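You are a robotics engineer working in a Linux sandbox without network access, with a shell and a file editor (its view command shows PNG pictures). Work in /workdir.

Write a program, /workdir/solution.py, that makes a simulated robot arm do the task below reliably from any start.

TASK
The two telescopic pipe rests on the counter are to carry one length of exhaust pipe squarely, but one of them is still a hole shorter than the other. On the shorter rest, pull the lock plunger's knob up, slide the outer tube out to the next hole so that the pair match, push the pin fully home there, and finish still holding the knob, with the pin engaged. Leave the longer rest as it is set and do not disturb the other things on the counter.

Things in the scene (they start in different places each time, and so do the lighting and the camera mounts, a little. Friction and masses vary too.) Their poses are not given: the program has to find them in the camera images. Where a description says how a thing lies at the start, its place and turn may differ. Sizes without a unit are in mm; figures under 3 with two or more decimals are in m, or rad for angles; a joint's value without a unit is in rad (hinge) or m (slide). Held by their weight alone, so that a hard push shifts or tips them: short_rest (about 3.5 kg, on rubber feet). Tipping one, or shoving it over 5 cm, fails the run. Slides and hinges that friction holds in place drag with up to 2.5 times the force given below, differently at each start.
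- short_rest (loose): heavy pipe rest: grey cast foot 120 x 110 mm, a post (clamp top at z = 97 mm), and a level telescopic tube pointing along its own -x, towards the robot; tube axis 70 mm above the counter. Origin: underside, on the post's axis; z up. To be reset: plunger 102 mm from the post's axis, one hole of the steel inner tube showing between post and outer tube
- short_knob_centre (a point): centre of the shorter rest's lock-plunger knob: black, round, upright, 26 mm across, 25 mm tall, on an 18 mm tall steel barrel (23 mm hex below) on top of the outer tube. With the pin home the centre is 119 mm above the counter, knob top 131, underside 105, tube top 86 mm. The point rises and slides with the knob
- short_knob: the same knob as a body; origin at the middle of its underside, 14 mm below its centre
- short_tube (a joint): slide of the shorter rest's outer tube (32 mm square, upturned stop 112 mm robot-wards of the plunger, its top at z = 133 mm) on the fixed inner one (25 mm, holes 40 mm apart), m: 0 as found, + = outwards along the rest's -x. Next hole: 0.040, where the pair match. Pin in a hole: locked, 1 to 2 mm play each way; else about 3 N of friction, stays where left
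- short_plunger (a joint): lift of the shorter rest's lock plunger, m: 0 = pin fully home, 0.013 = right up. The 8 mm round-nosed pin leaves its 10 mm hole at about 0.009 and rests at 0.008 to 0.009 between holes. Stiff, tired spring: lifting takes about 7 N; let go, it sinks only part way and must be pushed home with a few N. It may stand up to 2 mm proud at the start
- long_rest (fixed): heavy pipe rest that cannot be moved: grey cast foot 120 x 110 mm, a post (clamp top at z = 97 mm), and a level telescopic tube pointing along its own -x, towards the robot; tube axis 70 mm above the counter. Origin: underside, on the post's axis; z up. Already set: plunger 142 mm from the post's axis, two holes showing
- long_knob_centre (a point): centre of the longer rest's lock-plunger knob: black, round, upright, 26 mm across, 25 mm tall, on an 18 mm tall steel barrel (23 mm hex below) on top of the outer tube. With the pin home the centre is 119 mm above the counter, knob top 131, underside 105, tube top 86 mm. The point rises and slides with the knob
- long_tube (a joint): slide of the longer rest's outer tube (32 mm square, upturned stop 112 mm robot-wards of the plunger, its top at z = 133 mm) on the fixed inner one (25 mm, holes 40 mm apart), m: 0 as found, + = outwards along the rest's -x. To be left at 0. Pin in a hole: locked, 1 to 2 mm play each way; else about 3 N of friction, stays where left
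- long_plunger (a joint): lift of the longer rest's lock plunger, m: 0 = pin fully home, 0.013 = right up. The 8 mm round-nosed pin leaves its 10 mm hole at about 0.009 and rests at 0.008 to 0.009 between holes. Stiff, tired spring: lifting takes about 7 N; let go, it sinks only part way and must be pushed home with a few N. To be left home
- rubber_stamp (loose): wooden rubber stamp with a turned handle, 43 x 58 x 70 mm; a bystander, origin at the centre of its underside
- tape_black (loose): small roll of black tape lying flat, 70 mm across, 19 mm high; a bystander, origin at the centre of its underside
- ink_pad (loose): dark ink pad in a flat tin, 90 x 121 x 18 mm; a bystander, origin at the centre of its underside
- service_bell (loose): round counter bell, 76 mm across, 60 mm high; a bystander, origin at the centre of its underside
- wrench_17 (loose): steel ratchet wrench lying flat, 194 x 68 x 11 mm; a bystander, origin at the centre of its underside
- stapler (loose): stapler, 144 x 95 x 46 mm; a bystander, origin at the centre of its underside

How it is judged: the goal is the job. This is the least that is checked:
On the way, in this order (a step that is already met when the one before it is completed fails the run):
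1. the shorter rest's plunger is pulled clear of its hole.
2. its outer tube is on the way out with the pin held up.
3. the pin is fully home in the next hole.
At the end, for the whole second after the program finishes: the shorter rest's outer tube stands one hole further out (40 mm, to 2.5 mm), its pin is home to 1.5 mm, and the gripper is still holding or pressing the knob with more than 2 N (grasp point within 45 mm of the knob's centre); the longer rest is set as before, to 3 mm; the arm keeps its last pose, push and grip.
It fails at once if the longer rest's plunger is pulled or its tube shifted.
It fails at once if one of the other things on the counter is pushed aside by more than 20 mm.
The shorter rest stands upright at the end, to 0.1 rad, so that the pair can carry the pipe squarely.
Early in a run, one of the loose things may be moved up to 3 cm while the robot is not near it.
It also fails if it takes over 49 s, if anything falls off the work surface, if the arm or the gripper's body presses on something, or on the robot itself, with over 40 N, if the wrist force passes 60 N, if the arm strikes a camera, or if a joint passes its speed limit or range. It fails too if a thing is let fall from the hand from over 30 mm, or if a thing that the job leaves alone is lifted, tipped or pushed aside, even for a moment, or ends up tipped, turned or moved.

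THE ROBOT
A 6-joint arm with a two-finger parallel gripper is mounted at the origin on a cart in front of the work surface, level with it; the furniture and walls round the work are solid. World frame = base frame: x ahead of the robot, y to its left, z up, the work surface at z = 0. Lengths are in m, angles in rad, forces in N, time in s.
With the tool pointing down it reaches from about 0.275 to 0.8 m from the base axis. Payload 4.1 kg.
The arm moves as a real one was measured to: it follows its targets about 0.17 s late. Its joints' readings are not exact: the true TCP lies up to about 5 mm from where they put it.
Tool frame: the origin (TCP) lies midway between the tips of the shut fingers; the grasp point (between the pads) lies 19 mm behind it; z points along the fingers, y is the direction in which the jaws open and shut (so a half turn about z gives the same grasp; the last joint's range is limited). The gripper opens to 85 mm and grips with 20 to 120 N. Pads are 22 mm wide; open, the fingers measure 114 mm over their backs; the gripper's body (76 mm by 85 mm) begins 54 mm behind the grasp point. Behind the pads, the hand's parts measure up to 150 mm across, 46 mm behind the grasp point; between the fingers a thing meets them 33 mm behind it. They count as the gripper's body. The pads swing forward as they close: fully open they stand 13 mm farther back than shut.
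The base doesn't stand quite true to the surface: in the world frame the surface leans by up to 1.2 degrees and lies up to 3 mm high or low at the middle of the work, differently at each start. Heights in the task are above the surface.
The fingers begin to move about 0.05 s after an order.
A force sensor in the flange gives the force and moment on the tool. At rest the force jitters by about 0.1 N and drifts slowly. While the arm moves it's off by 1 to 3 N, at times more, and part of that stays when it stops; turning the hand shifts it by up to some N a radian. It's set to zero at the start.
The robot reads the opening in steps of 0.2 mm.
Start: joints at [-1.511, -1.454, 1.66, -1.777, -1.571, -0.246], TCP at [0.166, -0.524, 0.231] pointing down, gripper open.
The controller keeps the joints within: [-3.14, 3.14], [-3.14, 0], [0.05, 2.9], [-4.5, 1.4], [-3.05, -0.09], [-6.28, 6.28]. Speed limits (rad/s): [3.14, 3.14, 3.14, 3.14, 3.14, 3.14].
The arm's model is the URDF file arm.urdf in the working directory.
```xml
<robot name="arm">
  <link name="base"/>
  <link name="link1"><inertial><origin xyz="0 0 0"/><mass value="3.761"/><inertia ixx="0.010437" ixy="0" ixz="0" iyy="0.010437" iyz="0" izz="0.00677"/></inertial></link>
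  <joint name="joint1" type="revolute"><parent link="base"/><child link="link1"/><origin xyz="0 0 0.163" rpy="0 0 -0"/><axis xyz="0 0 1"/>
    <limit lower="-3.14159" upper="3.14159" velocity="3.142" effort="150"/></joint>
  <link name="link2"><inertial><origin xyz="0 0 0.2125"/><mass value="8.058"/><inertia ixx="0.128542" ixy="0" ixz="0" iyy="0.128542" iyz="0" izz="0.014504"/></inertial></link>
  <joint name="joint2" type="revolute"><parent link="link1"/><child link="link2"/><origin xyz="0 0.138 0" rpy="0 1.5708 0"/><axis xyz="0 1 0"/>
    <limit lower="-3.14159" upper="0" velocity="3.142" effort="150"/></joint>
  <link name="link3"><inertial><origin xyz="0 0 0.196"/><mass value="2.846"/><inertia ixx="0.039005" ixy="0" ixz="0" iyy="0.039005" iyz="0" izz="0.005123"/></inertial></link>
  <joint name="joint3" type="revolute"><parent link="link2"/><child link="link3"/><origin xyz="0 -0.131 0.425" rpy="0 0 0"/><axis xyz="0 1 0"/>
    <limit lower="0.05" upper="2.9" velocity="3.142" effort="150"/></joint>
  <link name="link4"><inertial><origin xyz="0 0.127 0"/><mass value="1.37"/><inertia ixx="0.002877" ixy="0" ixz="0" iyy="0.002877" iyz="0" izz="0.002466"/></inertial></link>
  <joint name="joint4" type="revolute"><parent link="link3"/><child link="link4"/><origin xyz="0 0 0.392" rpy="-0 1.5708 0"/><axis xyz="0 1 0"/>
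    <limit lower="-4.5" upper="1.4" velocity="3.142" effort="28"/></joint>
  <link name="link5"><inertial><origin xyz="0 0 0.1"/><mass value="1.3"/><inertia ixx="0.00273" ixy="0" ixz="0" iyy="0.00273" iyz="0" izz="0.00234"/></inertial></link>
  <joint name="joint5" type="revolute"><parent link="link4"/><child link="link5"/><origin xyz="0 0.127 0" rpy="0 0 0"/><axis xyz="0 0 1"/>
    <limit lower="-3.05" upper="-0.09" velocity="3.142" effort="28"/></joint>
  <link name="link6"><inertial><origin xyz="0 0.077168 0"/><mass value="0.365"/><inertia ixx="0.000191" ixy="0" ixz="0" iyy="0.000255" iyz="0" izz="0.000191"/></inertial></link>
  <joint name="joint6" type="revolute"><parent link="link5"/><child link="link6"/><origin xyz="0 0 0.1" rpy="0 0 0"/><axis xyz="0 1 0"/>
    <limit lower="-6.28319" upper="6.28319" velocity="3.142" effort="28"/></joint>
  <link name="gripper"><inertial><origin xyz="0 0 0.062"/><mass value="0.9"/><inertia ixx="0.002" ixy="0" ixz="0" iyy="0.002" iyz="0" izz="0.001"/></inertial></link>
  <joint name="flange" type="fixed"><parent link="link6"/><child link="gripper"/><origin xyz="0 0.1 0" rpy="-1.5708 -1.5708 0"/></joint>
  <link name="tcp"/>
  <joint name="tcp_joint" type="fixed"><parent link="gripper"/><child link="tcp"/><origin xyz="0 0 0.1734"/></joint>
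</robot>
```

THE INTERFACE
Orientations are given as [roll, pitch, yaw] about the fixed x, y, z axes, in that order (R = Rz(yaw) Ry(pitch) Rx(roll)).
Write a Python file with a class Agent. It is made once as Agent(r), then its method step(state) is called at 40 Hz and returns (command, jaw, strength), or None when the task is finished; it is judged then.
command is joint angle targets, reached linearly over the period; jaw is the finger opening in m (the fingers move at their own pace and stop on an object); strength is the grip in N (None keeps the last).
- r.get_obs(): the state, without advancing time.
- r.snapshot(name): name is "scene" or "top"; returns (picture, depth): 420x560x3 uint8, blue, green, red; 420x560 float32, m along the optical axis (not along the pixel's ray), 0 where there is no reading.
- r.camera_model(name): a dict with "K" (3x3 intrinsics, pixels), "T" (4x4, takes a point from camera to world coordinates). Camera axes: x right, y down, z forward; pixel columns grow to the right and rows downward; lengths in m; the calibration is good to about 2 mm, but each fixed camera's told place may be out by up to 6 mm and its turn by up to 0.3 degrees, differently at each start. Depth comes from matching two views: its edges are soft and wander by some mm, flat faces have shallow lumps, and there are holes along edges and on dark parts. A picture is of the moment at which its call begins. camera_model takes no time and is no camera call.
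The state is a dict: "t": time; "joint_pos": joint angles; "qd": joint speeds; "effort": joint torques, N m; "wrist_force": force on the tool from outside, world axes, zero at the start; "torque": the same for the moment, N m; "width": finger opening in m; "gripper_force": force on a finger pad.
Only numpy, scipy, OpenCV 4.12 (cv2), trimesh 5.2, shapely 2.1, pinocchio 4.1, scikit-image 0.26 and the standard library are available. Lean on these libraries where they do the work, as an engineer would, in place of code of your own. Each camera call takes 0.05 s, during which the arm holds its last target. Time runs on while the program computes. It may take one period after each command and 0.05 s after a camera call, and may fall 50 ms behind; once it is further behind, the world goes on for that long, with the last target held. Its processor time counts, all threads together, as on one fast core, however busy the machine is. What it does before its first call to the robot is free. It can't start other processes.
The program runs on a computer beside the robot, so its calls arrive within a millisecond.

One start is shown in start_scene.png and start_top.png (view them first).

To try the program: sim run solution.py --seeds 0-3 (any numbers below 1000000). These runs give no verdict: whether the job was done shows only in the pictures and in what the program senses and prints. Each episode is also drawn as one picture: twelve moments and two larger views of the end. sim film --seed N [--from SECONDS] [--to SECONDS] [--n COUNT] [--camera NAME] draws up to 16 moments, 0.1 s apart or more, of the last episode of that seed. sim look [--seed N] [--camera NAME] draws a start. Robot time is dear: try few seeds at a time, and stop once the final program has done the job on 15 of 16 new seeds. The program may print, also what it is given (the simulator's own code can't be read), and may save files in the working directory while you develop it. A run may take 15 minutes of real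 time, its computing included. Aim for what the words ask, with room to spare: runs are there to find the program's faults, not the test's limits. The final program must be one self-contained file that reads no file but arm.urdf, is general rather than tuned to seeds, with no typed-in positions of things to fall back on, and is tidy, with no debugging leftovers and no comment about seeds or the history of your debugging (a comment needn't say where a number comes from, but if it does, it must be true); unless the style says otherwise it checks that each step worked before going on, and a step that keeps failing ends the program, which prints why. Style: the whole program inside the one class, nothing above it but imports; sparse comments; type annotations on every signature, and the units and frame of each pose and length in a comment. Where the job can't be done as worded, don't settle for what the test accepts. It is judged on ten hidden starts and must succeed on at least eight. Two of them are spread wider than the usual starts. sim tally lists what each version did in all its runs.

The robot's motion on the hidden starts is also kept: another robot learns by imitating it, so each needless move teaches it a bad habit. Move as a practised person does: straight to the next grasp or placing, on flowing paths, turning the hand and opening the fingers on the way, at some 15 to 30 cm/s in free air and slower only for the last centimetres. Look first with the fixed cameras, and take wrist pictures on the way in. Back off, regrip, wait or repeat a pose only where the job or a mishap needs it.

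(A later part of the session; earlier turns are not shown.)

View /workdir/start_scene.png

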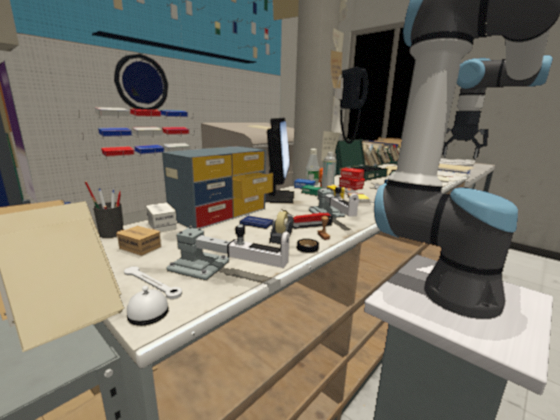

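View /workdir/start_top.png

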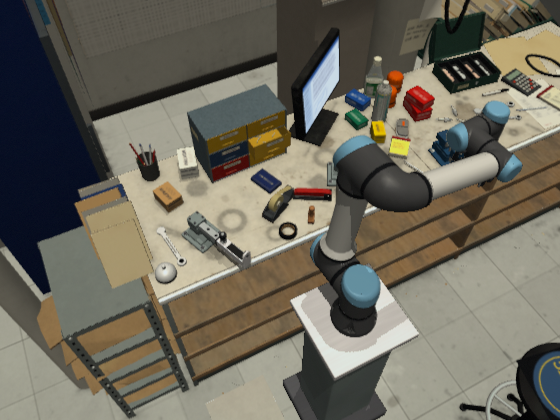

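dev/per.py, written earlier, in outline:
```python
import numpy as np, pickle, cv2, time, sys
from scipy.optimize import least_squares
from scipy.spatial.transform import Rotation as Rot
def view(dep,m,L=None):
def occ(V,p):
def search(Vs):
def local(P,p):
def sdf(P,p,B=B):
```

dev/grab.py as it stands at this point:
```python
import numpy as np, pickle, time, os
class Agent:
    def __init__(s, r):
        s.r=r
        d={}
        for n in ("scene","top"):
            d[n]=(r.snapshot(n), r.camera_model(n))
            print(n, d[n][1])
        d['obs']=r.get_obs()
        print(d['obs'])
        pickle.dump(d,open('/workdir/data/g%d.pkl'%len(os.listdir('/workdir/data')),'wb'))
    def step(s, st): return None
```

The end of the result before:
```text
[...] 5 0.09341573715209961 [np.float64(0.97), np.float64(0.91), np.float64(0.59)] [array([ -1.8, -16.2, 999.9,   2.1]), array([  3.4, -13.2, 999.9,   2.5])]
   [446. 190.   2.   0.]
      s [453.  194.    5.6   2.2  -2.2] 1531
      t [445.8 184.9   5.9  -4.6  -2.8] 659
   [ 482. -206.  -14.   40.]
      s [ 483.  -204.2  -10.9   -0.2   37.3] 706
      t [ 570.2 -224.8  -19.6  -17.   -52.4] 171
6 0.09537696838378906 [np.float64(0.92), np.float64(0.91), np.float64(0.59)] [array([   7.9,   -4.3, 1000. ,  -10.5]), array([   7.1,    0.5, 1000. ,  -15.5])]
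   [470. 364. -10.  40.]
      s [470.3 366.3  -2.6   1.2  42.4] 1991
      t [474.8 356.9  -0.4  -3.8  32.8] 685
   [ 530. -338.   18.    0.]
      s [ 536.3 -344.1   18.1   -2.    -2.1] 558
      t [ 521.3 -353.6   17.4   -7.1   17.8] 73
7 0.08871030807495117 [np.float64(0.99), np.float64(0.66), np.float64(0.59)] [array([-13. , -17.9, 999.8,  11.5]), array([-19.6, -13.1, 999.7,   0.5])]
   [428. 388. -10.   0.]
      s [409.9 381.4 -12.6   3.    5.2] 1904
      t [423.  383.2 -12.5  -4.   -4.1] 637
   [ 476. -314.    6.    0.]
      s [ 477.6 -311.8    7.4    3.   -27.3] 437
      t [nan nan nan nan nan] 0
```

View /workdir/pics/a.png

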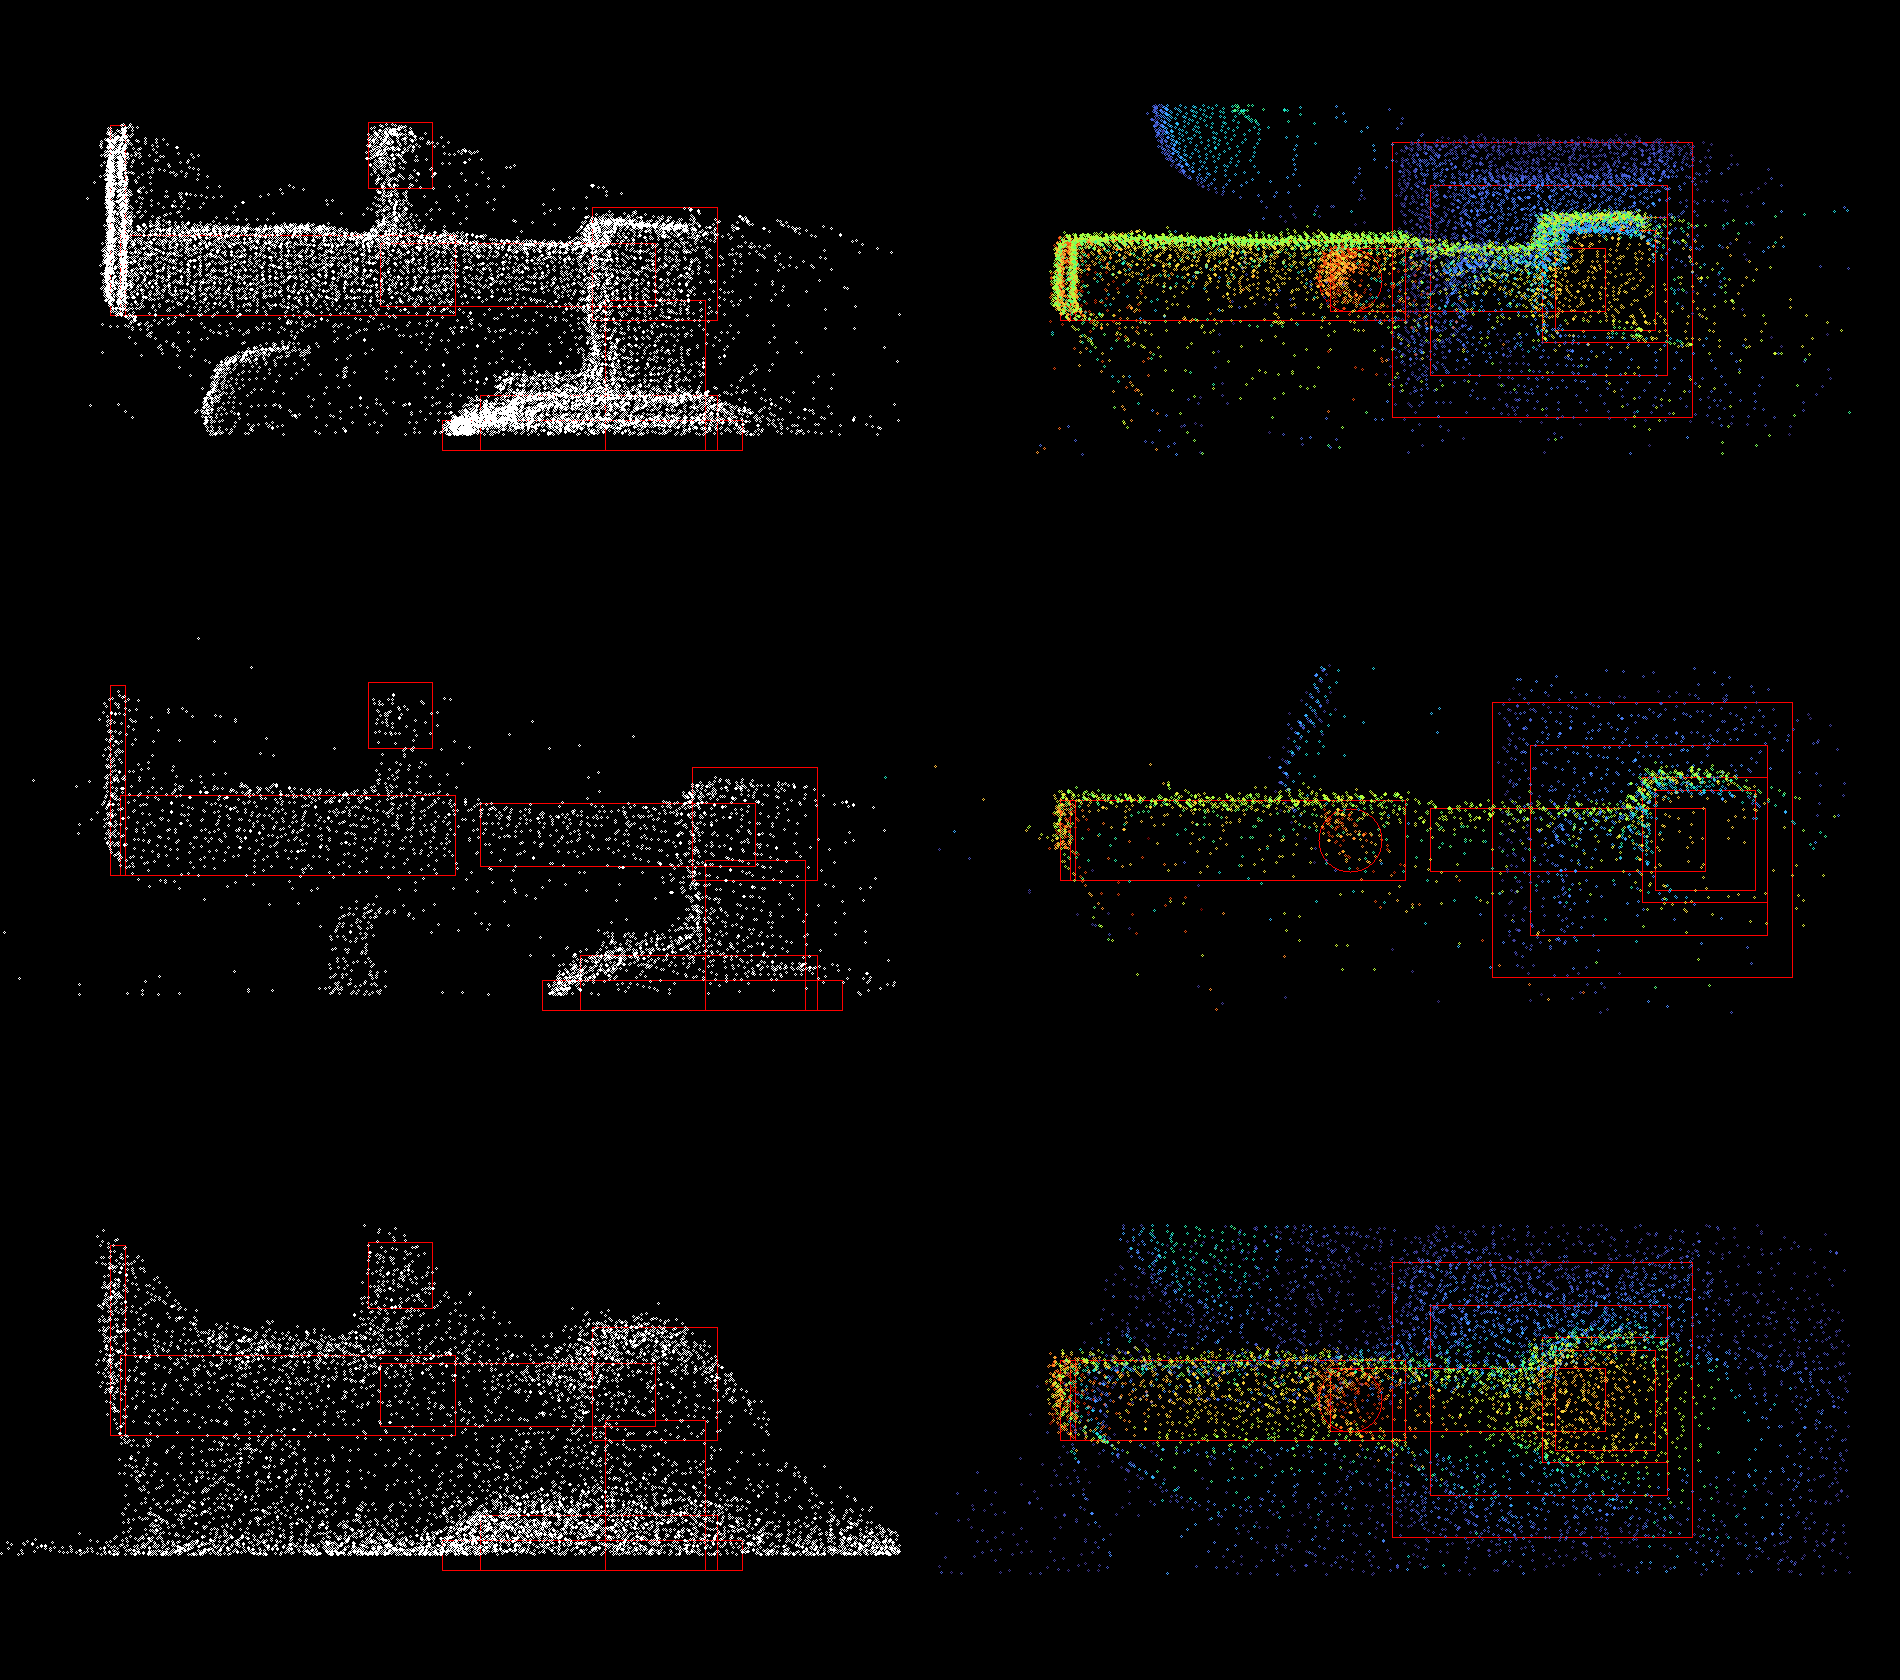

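```bash
cd /workdir; cat > dev/per2.py <<'E'
import sys; sys.path.insert(0,'dev')
from per import *
import trimesh
D=dict(stop0=-.116,stop1=-.110,mouth=.022,pad0=-.104,pad1=-.028,padw=.013,padz=.088,cl=.025,clw=.025,clz=.094,post=.02,postw=.02,kr=.0125,kr2=.0105)
def model(D,e,n=2500):
    X=.102+e
    def box(x0,x1,w,z0,z1): return trimesh.creation.box(bounds=[[x0,-w,z0],[x1,w,z1]])
    def cyl(r,z0,z1): return trimesh.creation.cylinder(r,segment=[[0,0,z0],[0,0,z1]],sections=24)
    parts=[(box(X-D['post'],X+D['post'],D['postw'],.025,.055),0,1),(box(X-D['cl'],X+D['cl'],D['clw'],.055,D['clz']),0,1),(box(D['mouth'],X-D['cl'],.0125,.0575,.0825),1,1),
      (box(D['stop1'],D['mouth'],.016,.054,.086),1,1),(box(D['stop0'],D['stop1'],.016,.054,.128),1,1),(box(D['pad0'],D['pad1'],D['padw'],.085,D['padz']),-1,1),
      (cyl(.009,.086,.105),0,1),(cyl(D['kr2'],.105,.116),-1,3),(cyl(D['kr'],.116,.129),-1,3)]
    P,N,C,W=[],[],[],[]
    for i,(m,c,w) in enumerate(parts):
        k=int(m.area/9e-6*w); p,f=trimesh.sample.sample_surface(m,k,seed=i)
        P.append(p);N.append(m.face_normals[f]);C.append(np.full(k,c*w))
    P,N,C=map(np.concatenate,(P,N,C))
    C[(P[:,2]>.1285)]=0
    return P,N,C,np.array([m.bounds for m,_,_ in parts])
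def visible(M,V,p):
    P,N,C,Bx=M
    eye=local(V['T'][:3,3],np.r_[p,0]); r=eye-P; r/=np.linalg.norm(r,axis=1)[:,None]
    cs=(r*N).sum(1); k=cs>.1
    P,C,r,cs=P[k],C[k],r[k],cs[k]
    t=(Bx[None,:6]-P[:,None,None])/r[:,None,None]
    k=~((t.min(2).max(2)<t.max(2).min(2))&(t.max(2).min(2)>.001)).any(1)
    return P[k],C[k],cs[k]
def score(S,V,H,sig,wc=1):
    P,C,cs=S
    R=Rot.from_euler('z',H[:,2]).as_matrix(); Rc=V['T'][:3,:3].T; 
    A=(V['K']@Rc@R).astype(np.float32); b=((H[:,[0,1,3]]-V['T'][:3,3])@(V['K']@Rc).T).astype(np.float32)
    c=A@P.T.astype(np.float32)+b[:,:,None]
    u,v=c[:,0]/c[:,2],c[:,1]/c[:,2]
    d=cv2.remap(V['dep'],u,v,cv2.INTER_NEAREST); g=d-c[:,2]
    s=(d>0)*(1/(1+(g*cs.astype(np.float32)/sig)**2)-np.clip((g-.015)/.02,0,1))
    s=s+wc*cv2.remap(V['lum'],u,v,cv2.INTER_LINEAR)*C*((g>-.03)|(d==0))
    return s@cs
def cem(M,V,p,sd,wc=1,it=12,n=100):
    rng=np.random.default_rng(0); S=visible(M,V,p); Cv=np.diag(np.array(sd)**2)
    for i in range(it):
        H=rng.multivariate_normal(p,Cv,n); s=score(S,V,H,.004,wc); E=H[np.argsort(-s)[:n//6]]
        Cv=.3*Cv+.7*(E-p).T@(E-p)/len(E); p=E.mean(0)
    return p,score(S,V,p[None],.004,wc)[0],(S[2]*(1+abs(S[1]))).sum()
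def load(f):
    d=pickle.load(open(f,'rb'));Vs=[]
    for n in('scene','top'):
        V=view(d[n][0][1],d[n][1]);V['im']=d[n][0][0];Vs.append(V)
        lum=V['im'].max(2).astype(np.float32); V['lum']=np.clip((lum-85)/40,-1,1)*.5
    return Vs
def overlay(V,p,e,D=D,S=7):
    c,s=np.cos(p[2]),np.sin(p[2]);R=np.array([[c,-s,0],[s,c,0],[0,0,1]])
    def pr(q):
        q=((np.array(q)@R.T+p[[0,1,3]])-V['T'][:3,3])@V['T'][:3,:3]@V['K'].T; return q[...,:2]/q[...,2:]
    o=pr([0,0,.08]); 
    if o[1]<228 and V['K'][0,0]<400:S=12
    w,h=840//S,480//S; o=(o-[w/2,h/2]).astype(int)
    im=cv2.resize(V['im'][o[1]:o[1]+h,o[0]:o[0]+w],None,fx=S,fy=S,interpolation=cv2.INTER_CUBIC)
    f=lambda q:((pr(q)-o+.5)*S-.5).astype(int)
    for b in model(D,e)[3][:6]:
        for z in b[:,2]: cv2.polylines(im,[f([[b[0,0],b[0,1],z],[b[1,0],b[0,1],z],[b[1,0],b[1,1],z],[b[0,0],b[1,1],z]])],True,(0,0,255))
    a=np.linspace(0,6.3,20)
    for z in(.105,.131):cv2.polylines(im,[f(np.c_[.013*np.cos(a),.013*np.sin(a),z+0*a])],True,(0,255,0))
    return cv2.resize(im,(840,480))
if __name__=='__main__':
    np.set_printoptions(precision=1,suppress=True,linewidth=200)
    Ms={e:model(D,e) for e in(0,.04)};ims=[];F=[]
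    for i in range(8):
        Vs=load(f'data/g{i}.pkl');R=search(Vs);print(i)
        for b in R[:3]:
            for n,V in zip('st',Vs):
                if n=='t' and b[2]<0: continue
                t0=time.time();r={}
                for e in Ms:
                    sh=(b[4]-e)/2
                    r[e]=cem(Ms[e],V,np.array([b[1]+sh*np.cos(b[3]),b[2]+sh*np.sin(b[3]),b[3],0]),[.015,.015,.08,.002])
                e=max(r,key=lambda e:r[e][1]);p=r[e][0]
                p0=cem(Ms[e],V,p,[.003,.003,.02,.002],wc=0)[0]
                print('  ',n,e,p*[1e3,1e3,57.3,1e3],[(int(x[1]),int(x[2])) for x in r.values()],'depth only',(p0-p)*[1e3,1e3,57.3,1e3],round(time.time()-t0,2))
                if b is not R[2]:
                    F.append((i,n,e,p))
                    if i in(1,3,6,7): ims.append(overlay(V,p,e))
    pickle.dump(F,open('dev/F.pkl','wb'))
    cv2.imwrite('pics/a.png',np.vstack([np.hstack(ims[k:k+3]) for k in range(0,12,3)]))
E
OMP_NUM_THREADS=1 python3 dev/per2.py
```

View /workdir/pics/a.png

```text
0
   s 0.04 [447.3 303.8  -6.1   0.7] [(953, 2636), (1315, 2828)] depth only [-0.2  0.  -0.  -0.4] 0.17
   t 0.04 [459.7 302.6  -5.5  -7.9] [(625, 2396), (783, 2582)] depth only [-0.6 -1.2  0.7  0.4] 0.11
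   s 0 [ 500.5 -377.    -2.1   -1. ] [(874, 2947), (540, 3144)] depth only [ 0.1  0.2  0.  -2.9] 0.15
   s 0.04 [762.6 -18.4  92.7 -27.3] [(880, 2984), (994, 3174)] depth only [ 0.5 -9.8 -0.6 -4.3] 0.17
1
   s 0 [446.9 231.8  39.6   0.7] [(1589, 3081), (1128, 3334)] depth only [ 0.1  0.1  0.1 -1.4] 0.16
   t 0 [444.3 238.3  39.9  -5.9] [(1072, 3124), (743, 3383)] depth only [-1.4 -1.1  0.6 -0.6] 0.17
   s 0.04 [ 399.3 -279.3  -10.5   -0.6] [(584, 2942), (910, 3138)] depth only [-0.3 -0.1  0.2 -1.1] 0.16
   s 0.04 [768.7  44.1 -87.2 -22. ] [(1125, 2910), (1227, 3131)] depth only [0.3 0.8 0.2 0.2] 0.17
   t 0.04 [768.7  51.6 -83.2  -6.2] [(830, 3286), (852, 3582)] depth only [ 0.2  6.1 -0.3 -0.4] 0.16
2
   s 0 [453.1 261.7  -0.9   0.8] [(1378, 2900), (1009, 3102)] depth only [-0.8 -0.2 -0.4 -1. ] 0.15
   t 0 [454.5 254.8   1.8 -11.4] [(786, 2628), (598, 2851)] depth only [-0.5  0.4 -0.1 -0.1] 0.14
   s 0.04 [ 469.6 -335.5  -29.8   -3.1] [(728, 2494), (979, 2639)] depth only [-0.3  0.2 -0.1 -0.2] 0.14
   s 0.04 [768.1  37.   92.  -13.7] [(1100, 2994), (1133, 3182)] depth only [ -2.9  -0.8   0.2 -18.6] 0.16
   t 0 [758.6  36.8  84.8 -23.7] [(796, 3294), (765, 3575)] depth only [ 1.8  4.8  0.9 -5.6] 0.17
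3
   s 0.04 [530.6 253.1 -39.3  -1. ] [(563, 1763), (665, 1864)] depth only [-0.2 -0.2 -0.1 -0.7] 0.11
   t 0.04 [546.  247.  -40.   -6.1] [(701, 2773), (889, 3004)] depth only [-0.1  0.1 -0.1 -0.1] 0.17
   s 0 [ 422.  -289.8  -17.6   -1.2] [(978, 2932), (594, 3124)] depth only [-0.6  0.3 -0.3 -1.2] 0.17
   s 0.04 [766.   39.2  90.9 -16.6] [(976, 3042), (1018, 3250)] depth only [ 0.4 -4.4 -0.3 -8.6] 0.17
   t 0 [768.   40.8  79.5   3. ] [(739, 3274), (683, 3561)] depth only [0.  7.8 0.2 5.2] 0.15
4
   s 0.04 [486.1 238.   10.6  -0.4] [(1175, 2999), (1639, 3209)] depth only [ 0.3  0.5 -0.2 -0.8] 0.17
   t 0.04 [483.2 233.    9.8  -8.1] [(757, 2783), (969, 3015)] depth only [-0.7 -0.1  0.2 -0.3] 0.17
   s 0 [ 536.5 -361.8    2.8   -1.5] [(998, 2984), (556, 3196)] depth only [-1.2  0.1 -0.2 -0.6] 0.17
   s 0.04 [763.3  35.8  92.5 -21.6] [(1067, 2995), (1165, 3179)] depth only [-0.4 -3.1 -0.7 -1.9] 0.17
   t 0 [755.7  59.7  89.4 -28.1] [(902, 3307), (700, 3578)] depth only [-0.4 -7.8 -0.2 -3. ] 0.17
5
   s 0 [453.3 194.3   5.4  -0.1] [(1372, 2953), (911, 3156)] depth only [-0.9 -0.4  0.1  0.3] 0.17
   t 0 [451.5 187.1   6.  -11.4] [(758, 2705), (541, 2931)] depth only [-0.2 -0.6  0.1  0.1] 0.17
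   s 0.04 [ 484.8 -204.5  -10.9   -2.2] [(869, 2827), (1130, 3008)] depth only [-1.8  0.2 -0.1 -0.5] 0.18
   s 0.04 [771.2  34.3  91.3 -19.3] [(1122, 3026), (1180, 3235)] depth only [-0.7 -1.8 -0.7 -9.3] 0.19
   t 0 [760.9  51.2  87.4 -25.6] [(729, 3277), (618, 3565)] depth only [ 0.4  0.1  0.1 -3.7] 0.17
6
   s 0.04 [475.6 366.6  -2.9   0.3] [(1086, 2544), (1355, 2714)] depth only [-0.6 -0.4  0.2 -0.9] 0.17
   t 0.04 [476.2 360.6  -1.   -4.6] [(527, 2390), (692, 2573)] depth only [-1.1 -3.5 -0.5  1.1] 0.12
   s 0 [ 535.1 -345.8   18.6   -2.1] [(908, 2920), (497, 3152)] depth only [-2.  -0.1 -0.  -1.8] 0.17
   s 0.04 [766.6  40.   90.5 -21.5] [(1167, 3029), (1215, 3228)] depth only [-1.9 -3.3  1.4 -6.9] 0.19
   t 0 [757.8  39.3  81.7  -1.8] [(740, 3280), (672, 3563)] depth only [-0.  -0.1  0.1  0.1] 0.16
7
   s 0 [415.4 380.3 -12.8   2.1] [(1187, 2482), (954, 2652)] depth only [-0.5 -0.3 -0.3 -1.8] 0.16
   t 0 [423.4 381.8 -12.5  -5.9] [(673, 2401), (451, 2589)] depth only [-0.2 -0.5  0.  -0.1] 0.11
   s 0.04 [ 412.6 -320.4    7.4   -1.7] [(460, 2978), (834, 3189)] depth only [-1.   0.1 -0.1 -1.9] 0.17
   s 0 [761.9  70.2  86.    1.4] [(897, 2958), (856, 3136)] depth only [  3.5  -2.2   6.1 -30.5] 0.17
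```

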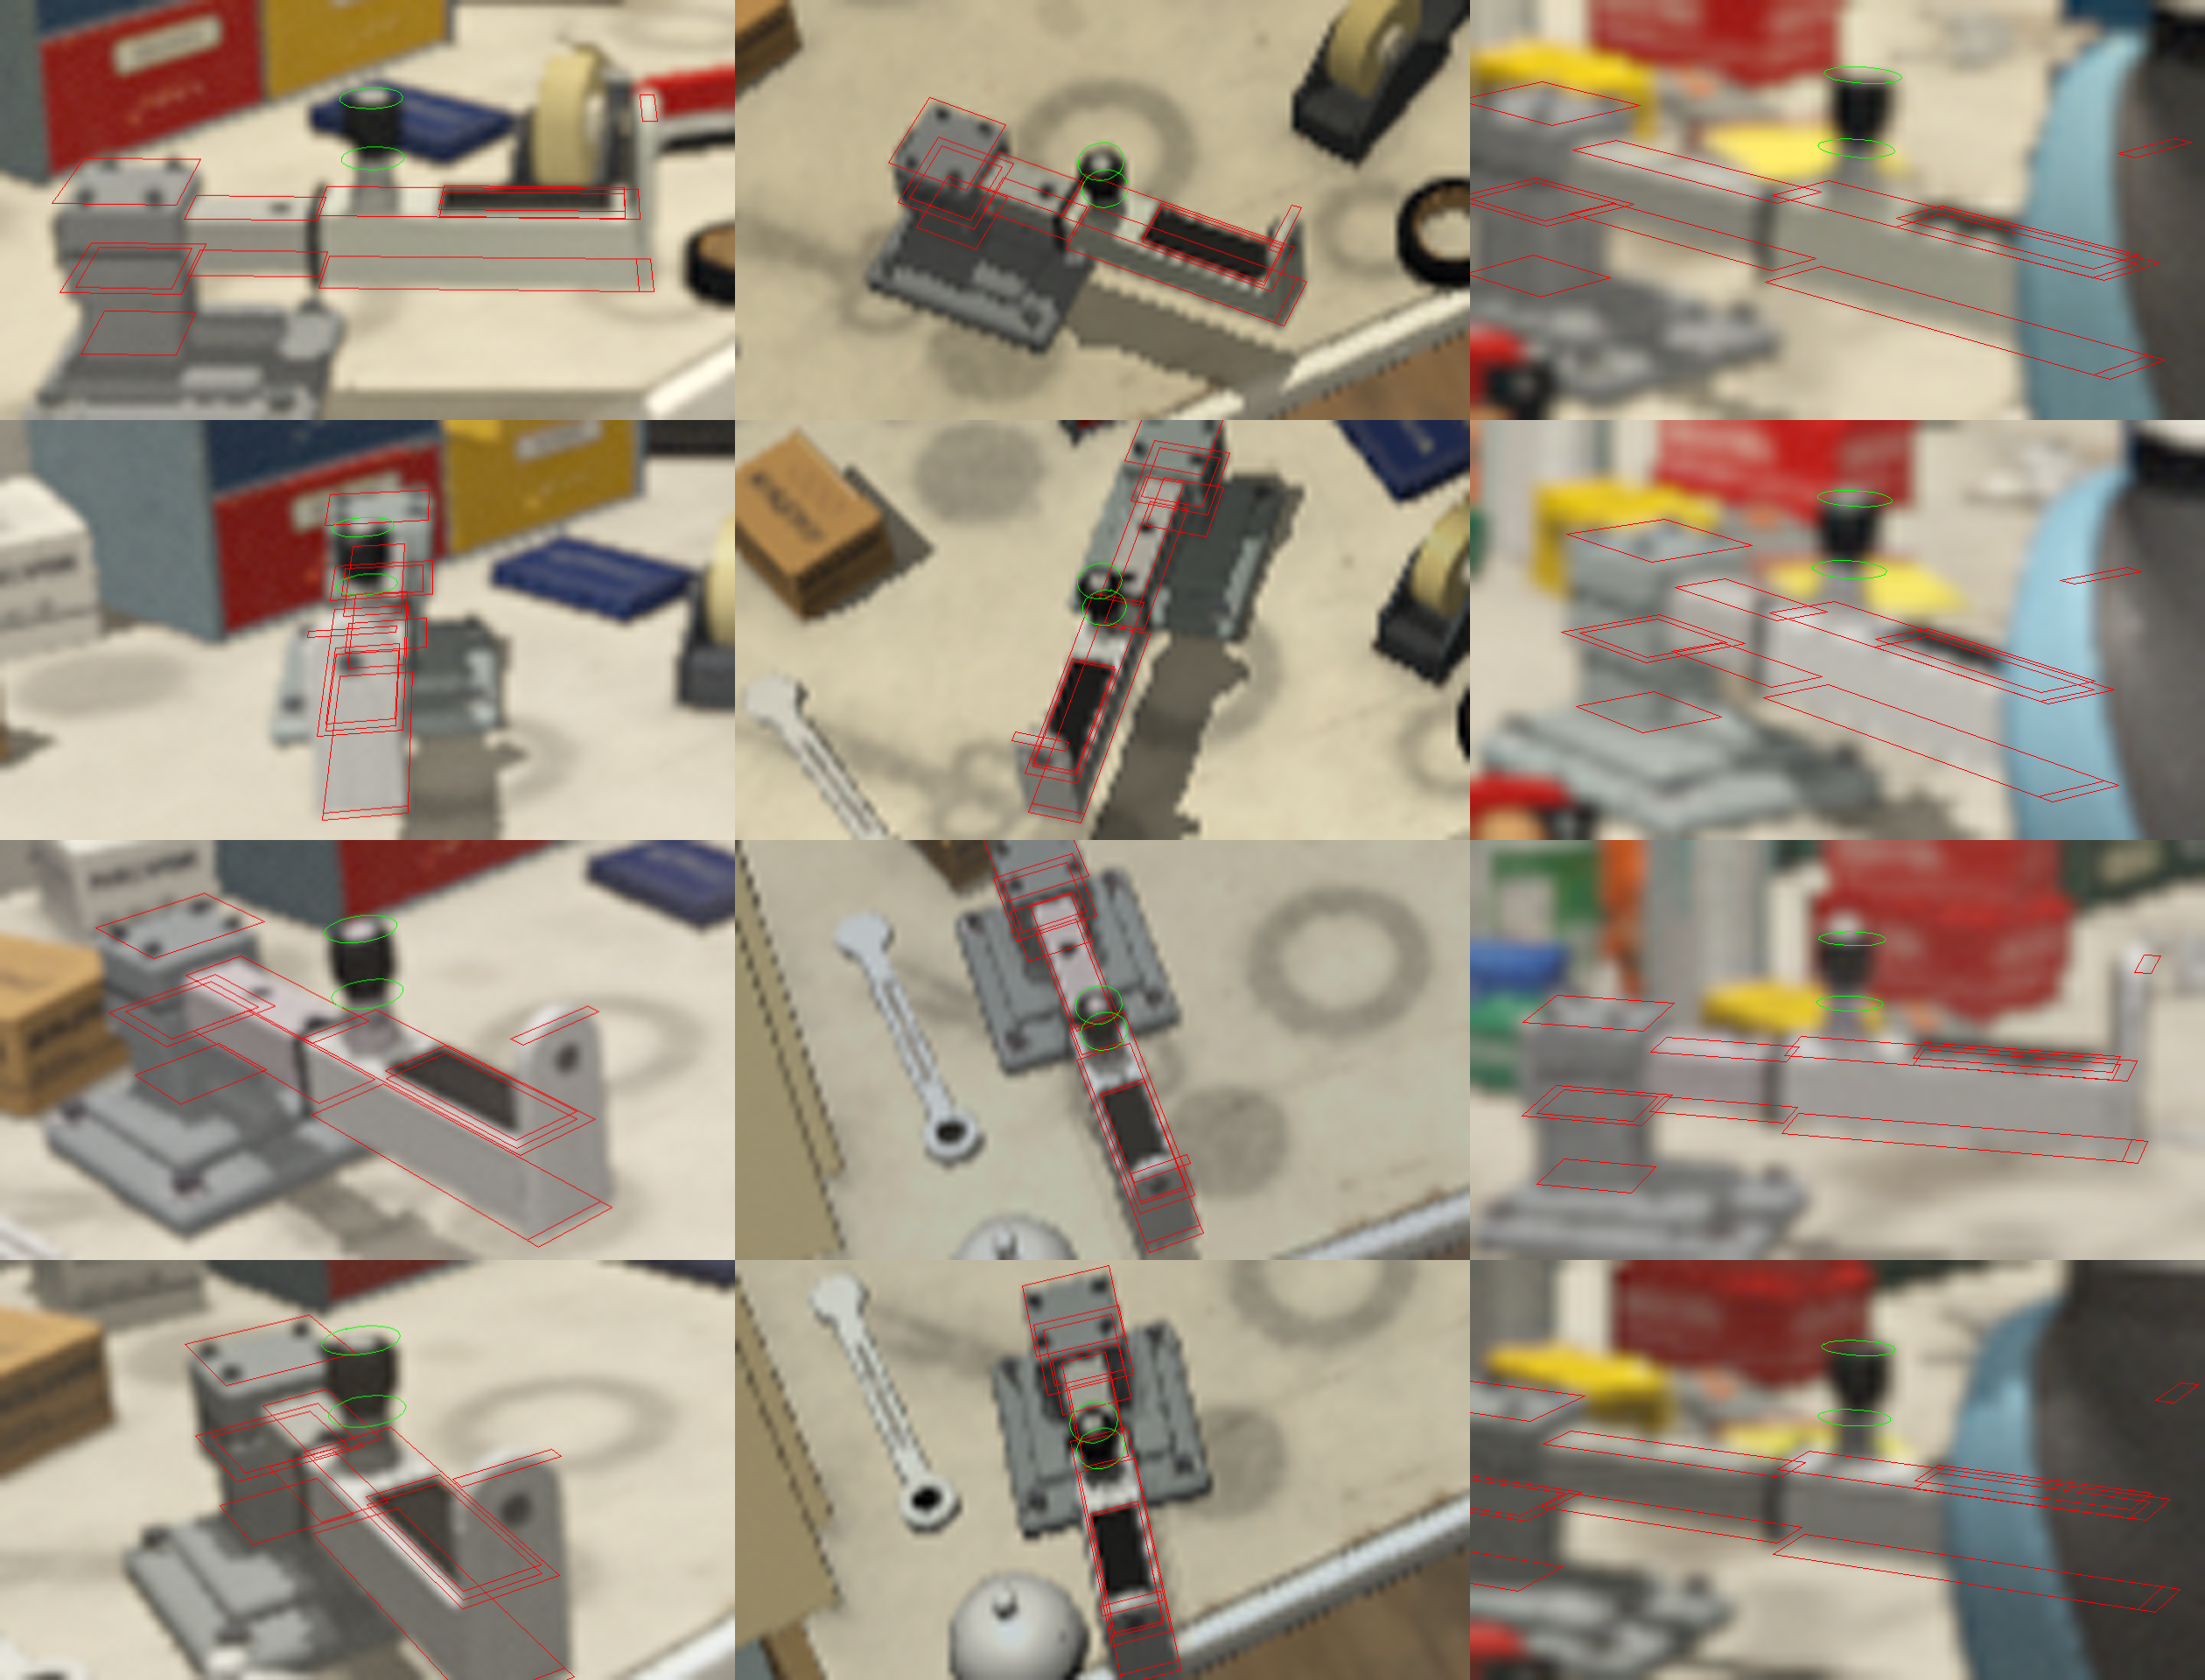

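```bash
cd /workdir; (sed '/^if __name__/,$d' dev/per.py; sed -e '/^if __name__/,$d' -e '1,2d' dev/per2.py; cat <<'E'
import pinocchio as pin, os
class Agent:
    def __init__(s,r):
        s.r=r; s.m=pin.buildModelFromUrdf('arm.urdf'); s.d=s.m.createData(); s.f=s.m.getFrameId('tcp')
        s.M={e:model(D,e) for e in(0,.04)}; s.g=s.run(); s.log=[]; s.pics=[]; s.jaw=.085; s.ph=0; s.grip=40
    def fk(s,q):
        pin.framesForwardKinematics(s.m,s.d,q); return s.d.oMf[s.f].copy()
    def cmd(s,p,R):
        for _ in range(5):
            X=s.fk(s.q); e=np.r_[p-X.translation,pin.log3(R@X.rotation.T)]
            s.q=s.q+np.linalg.solve(pin.computeFrameJacobian(s.m,s.d,s.q,s.f,pin.LOCAL_WORLD_ALIGNED),e)
        s.p=p.copy(); s.R=R; return s.q,s.jaw,s.grip
    def step(s,st):
        s.st=st; c=next(s.g,None)
        if c is None: pickle.dump(dict(log=np.array(s.log),pics=s.pics,p=s.est,Rr=s.Rr),open('/workdir/data/x%d.pkl'%len([f for f in os.listdir('/workdir/data') if f[0]=='x']),'wb'))
        else: s.log.append(np.r_[st['t'],s.ph,s.p,s.fk(st['joint_pos']).translation,st['wrist_force'],st['torque'],s.jaw,st['width'],st['gripper_force']])
        return c
    def pic(s):
        o=s.r.get_obs(); s.pics.append(dict(obs=o,X=s.fk(o['joint_pos']).homogeneous,**{n:(s.r.snapshot(n),s.r.camera_model(n)) for n in('scene','top')})); return s.pics[-1]
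    def move(s,p,T,R=None,stop=None):
        p0,R0=s.p.copy(),s.R; w=pin.log3((R0 if R is None else R)@R0.T); n=int(T*40)
        for i in range(1,n+1):
            u=(1-np.cos(np.pi*i/n))/2
            if stop and stop(): return
            yield s.cmd(p0+u*(p-p0),pin.exp3(w*u)@R0)
    def run(s):
        s.q=s.st['joint_pos'].copy(); X=s.fk(s.q); s.p,s.R=X.translation,X.rotation; print(X)
        Vs=[]; d=s.pic()
        for n in('scene','top'):
            V=view(d[n][0][1],d[n][1]);V['lum']=np.clip((d[n][0][0].max(2).astype(np.float32)-85)/40,-1,1)*.5;Vs.append(V)
        r=[[cem(s.M[e],Vs[0],np.array([b[1],b[2],b[3],0]),[.015,.015,.08,.002]) for e in s.M] for b in search(Vs)[:2]]
        p=max(r,key=lambda x:x[0][1]-x[1][1])[0][0]; print(p); s.est=p
        Li=np.linalg.inv(Vs[0]['L']); Rr=Li[:3,:3]@Rot.from_euler('z',p[2]).as_matrix(); s.Rr=Rr
        k=(Li@[p[0],p[1],.104,1])[:3]; n=Rr[:,2]; side=Rr[:,1]; out=-Rr[:,0]
        R=max((Rr@np.diag(x) for x in([1,-1,-1],[-1,1,-1])),key=lambda R:np.trace(R@s.R.T))
        s.jaw=.06
        yield from s.move(k+.09*n,4 if p[1]>0 else 2.2,R); s.pic()
        yield from s.move(k+.055*n,.6); yield from s.move(s.p,.4); s.pic()
        yield from s.move(k,1); s.ph=1; yield from s.move(k,.5); s.pic()
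        f0=s.st['wrist_force'].copy(); F=lambda:s.st['wrist_force']-f0
        s.ph=2
        while s.jaw>.02:
            if abs(F()@side)>3 and s.st['width']>.0265:
                yield from s.move(s.p,.3)
                yield from s.move(s.p+side*np.sign(F()@side)*max(0,s.st['width']-.026)/2*.7,.4); yield from s.move(s.p,.3)
            s.jaw-=.0003; yield s.cmd(s.p,R)
        s.jaw=0; yield from s.move(s.p,.5); s.ph=3
        for i in range(160):
            if F()@n<-16: break
            yield s.cmd(s.p+n*.0001,R)
        s.ph=4; yield from s.move(s.p,.5); s.pic()
        s.ph=5; yield from s.move(s.p-n*.001,.5)
        yield from s.move(s.p+out*.04,4,stop=lambda:np.linalg.norm(F()[:2])>14); yield from s.move(s.p,.5)
        s.ph=6
        for i in range(160):
            if F()@n>12: break
            yield s.cmd(s.p-n*.0001,R)
        s.ph=7;yield from s.move(s.p,.6); s.pic()
E
) > dev/explore.py
cat > dev/plot.py <<'E'
import pickle,sys,numpy as np,cv2
def plot(files,out='pics/a.png',t0=None):
  cols=[]
  for f in files:
    d=pickle.load(open(f,'rb'));L=d['log'];R=d['Rr']
    L=L[max(np.argmax(L[:,1]>=1)-10,0):] if t0 is None else L
    t=L[:,0];o=L[min(10,len(L)-1),2:5]
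    W=1800//len(files) if len(files)>1 else 1500
    P=[('pos mm',np.c_[(L[:,2:5]-o)@R,(L[:,5:8]-o)@R]*1e3),('F',L[:,8:11]@R),('M',L[:,11:14]@R),('jaw,width,gf',np.c_[L[:,14:16]*1e3,L[:,16]])]
    ims=[]
    for n,Y in P:
        im=np.full((330,W,3),255,np.uint8);lo,hi=Y.min(),Y.max()
        X=(45+(t-t[0])/(t[-1]-t[0])*(W-55)).astype(int);fy=lambda y:(315-(y-lo)/(hi-lo)*295).astype(int)
        st=min(x for x in(.05,.1,.2,.5,1,2,5,10,20,50,100,200) if (hi-lo)/x<14)
        for g in np.arange(np.ceil(lo/st)*st,hi,st):
            y=int(fy(np.array(g)));cv2.line(im,(45,y),(W,y),(220,)*3);cv2.putText(im,'%.3g'%round(g,3),(0,y+4),0,.4,(0,0,0))
        for g in np.arange(np.ceil(t[0]),t[-1]):cv2.putText(im,'%d'%g,(int(np.interp(g,t,X)),328),0,.4,(0,0,0))
        for i in np.nonzero(np.diff(L[:,1]))[0]:cv2.line(im,(X[i],0),(X[i],330),(150,)*3)
        for j in range(Y.shape[1]):cv2.polylines(im,[np.c_[X,fy(Y[:,j])].astype(np.int32)],False,[(0,0,255),(0,160,0),(255,0,0),(0,0,110),(0,70,0),(110,0,0)][j],1,cv2.LINE_AA)
        cv2.putText(im,n+' '+f,(50,14),0,.5,(0,0,0));ims.append(im)
    cols.append(np.vstack(ims))
  cv2.imwrite(out,np.hstack(cols))
if __name__=='__main__': plot(sys.argv[1:])
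E
sim run dev/explore.py --seeds 1; sim run dev/explore.py --seeds 4; python3 dev/plot.py data/x0.pkl data/x1.pkl; ls pics
```

View /workdir/pics/a.png

```text
seed 1: stopped at 49.00 s: out of time (49.0 s, 0.38 s of it while the program computed)
  peaks (forces smoothed over 0.04 s; joint_speed as a share of its limit): {'wrist_N': 15.21, 'joint_speed': 0.44}
  printed:
      R =
        0.301052    -0.953608 -7.38861e-06
       -0.953608    -0.301052  2.34169e-06
    -4.45741e-06  6.34086e-06           -1
      p =  0.165583 -0.524465  0.231305
    
    [4.46923069e-01 2.31826286e-01 6.93139953e-01 6.89557825e-04]
seed 1 drawn, picture: /workdir/pics/film_9_1.png
1 run
seed 4: ran (28.74 s, 0.37 s of it while the program computed)
  peaks (forces smoothed over 0.04 s; joint_speed as a share of its limit): {'wrist_N': 19.89, 'joint_speed': 0.17}
  printed:
      R =
        0.301052    -0.953608 -7.38861e-06
       -0.953608    -0.301052  2.34169e-06
    -4.45741e-06  6.34086e-06           -1
      p =  0.165583 -0.524465  0.231305
    
    [ 0.53678133 -0.36156724  0.04780138 -0.00141831]
seed 4 drawn, picture: /workdir/pics/film_10_4.png
1 run
a.png
b.png
film_10_4.png
film_9_1.png
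look_1.png
Traceback (most recent call last):
  File "/workdir/dev/plot.py", line 23, in <module>
    if __name__=='__main__': plot(sys.argv[1:])
                             ~~~~^^^^^^^^^^^^^^
  File "/workdir/dev/plot.py", line 5, in plot
    d=pickle.load(open(f,'rb'));L=d['log'];R=d['Rr']
                  ~~~~^^^^^^^^
FileNotFoundError: [Errno 2] No such file or directory: 'data/x1.pkl'
```

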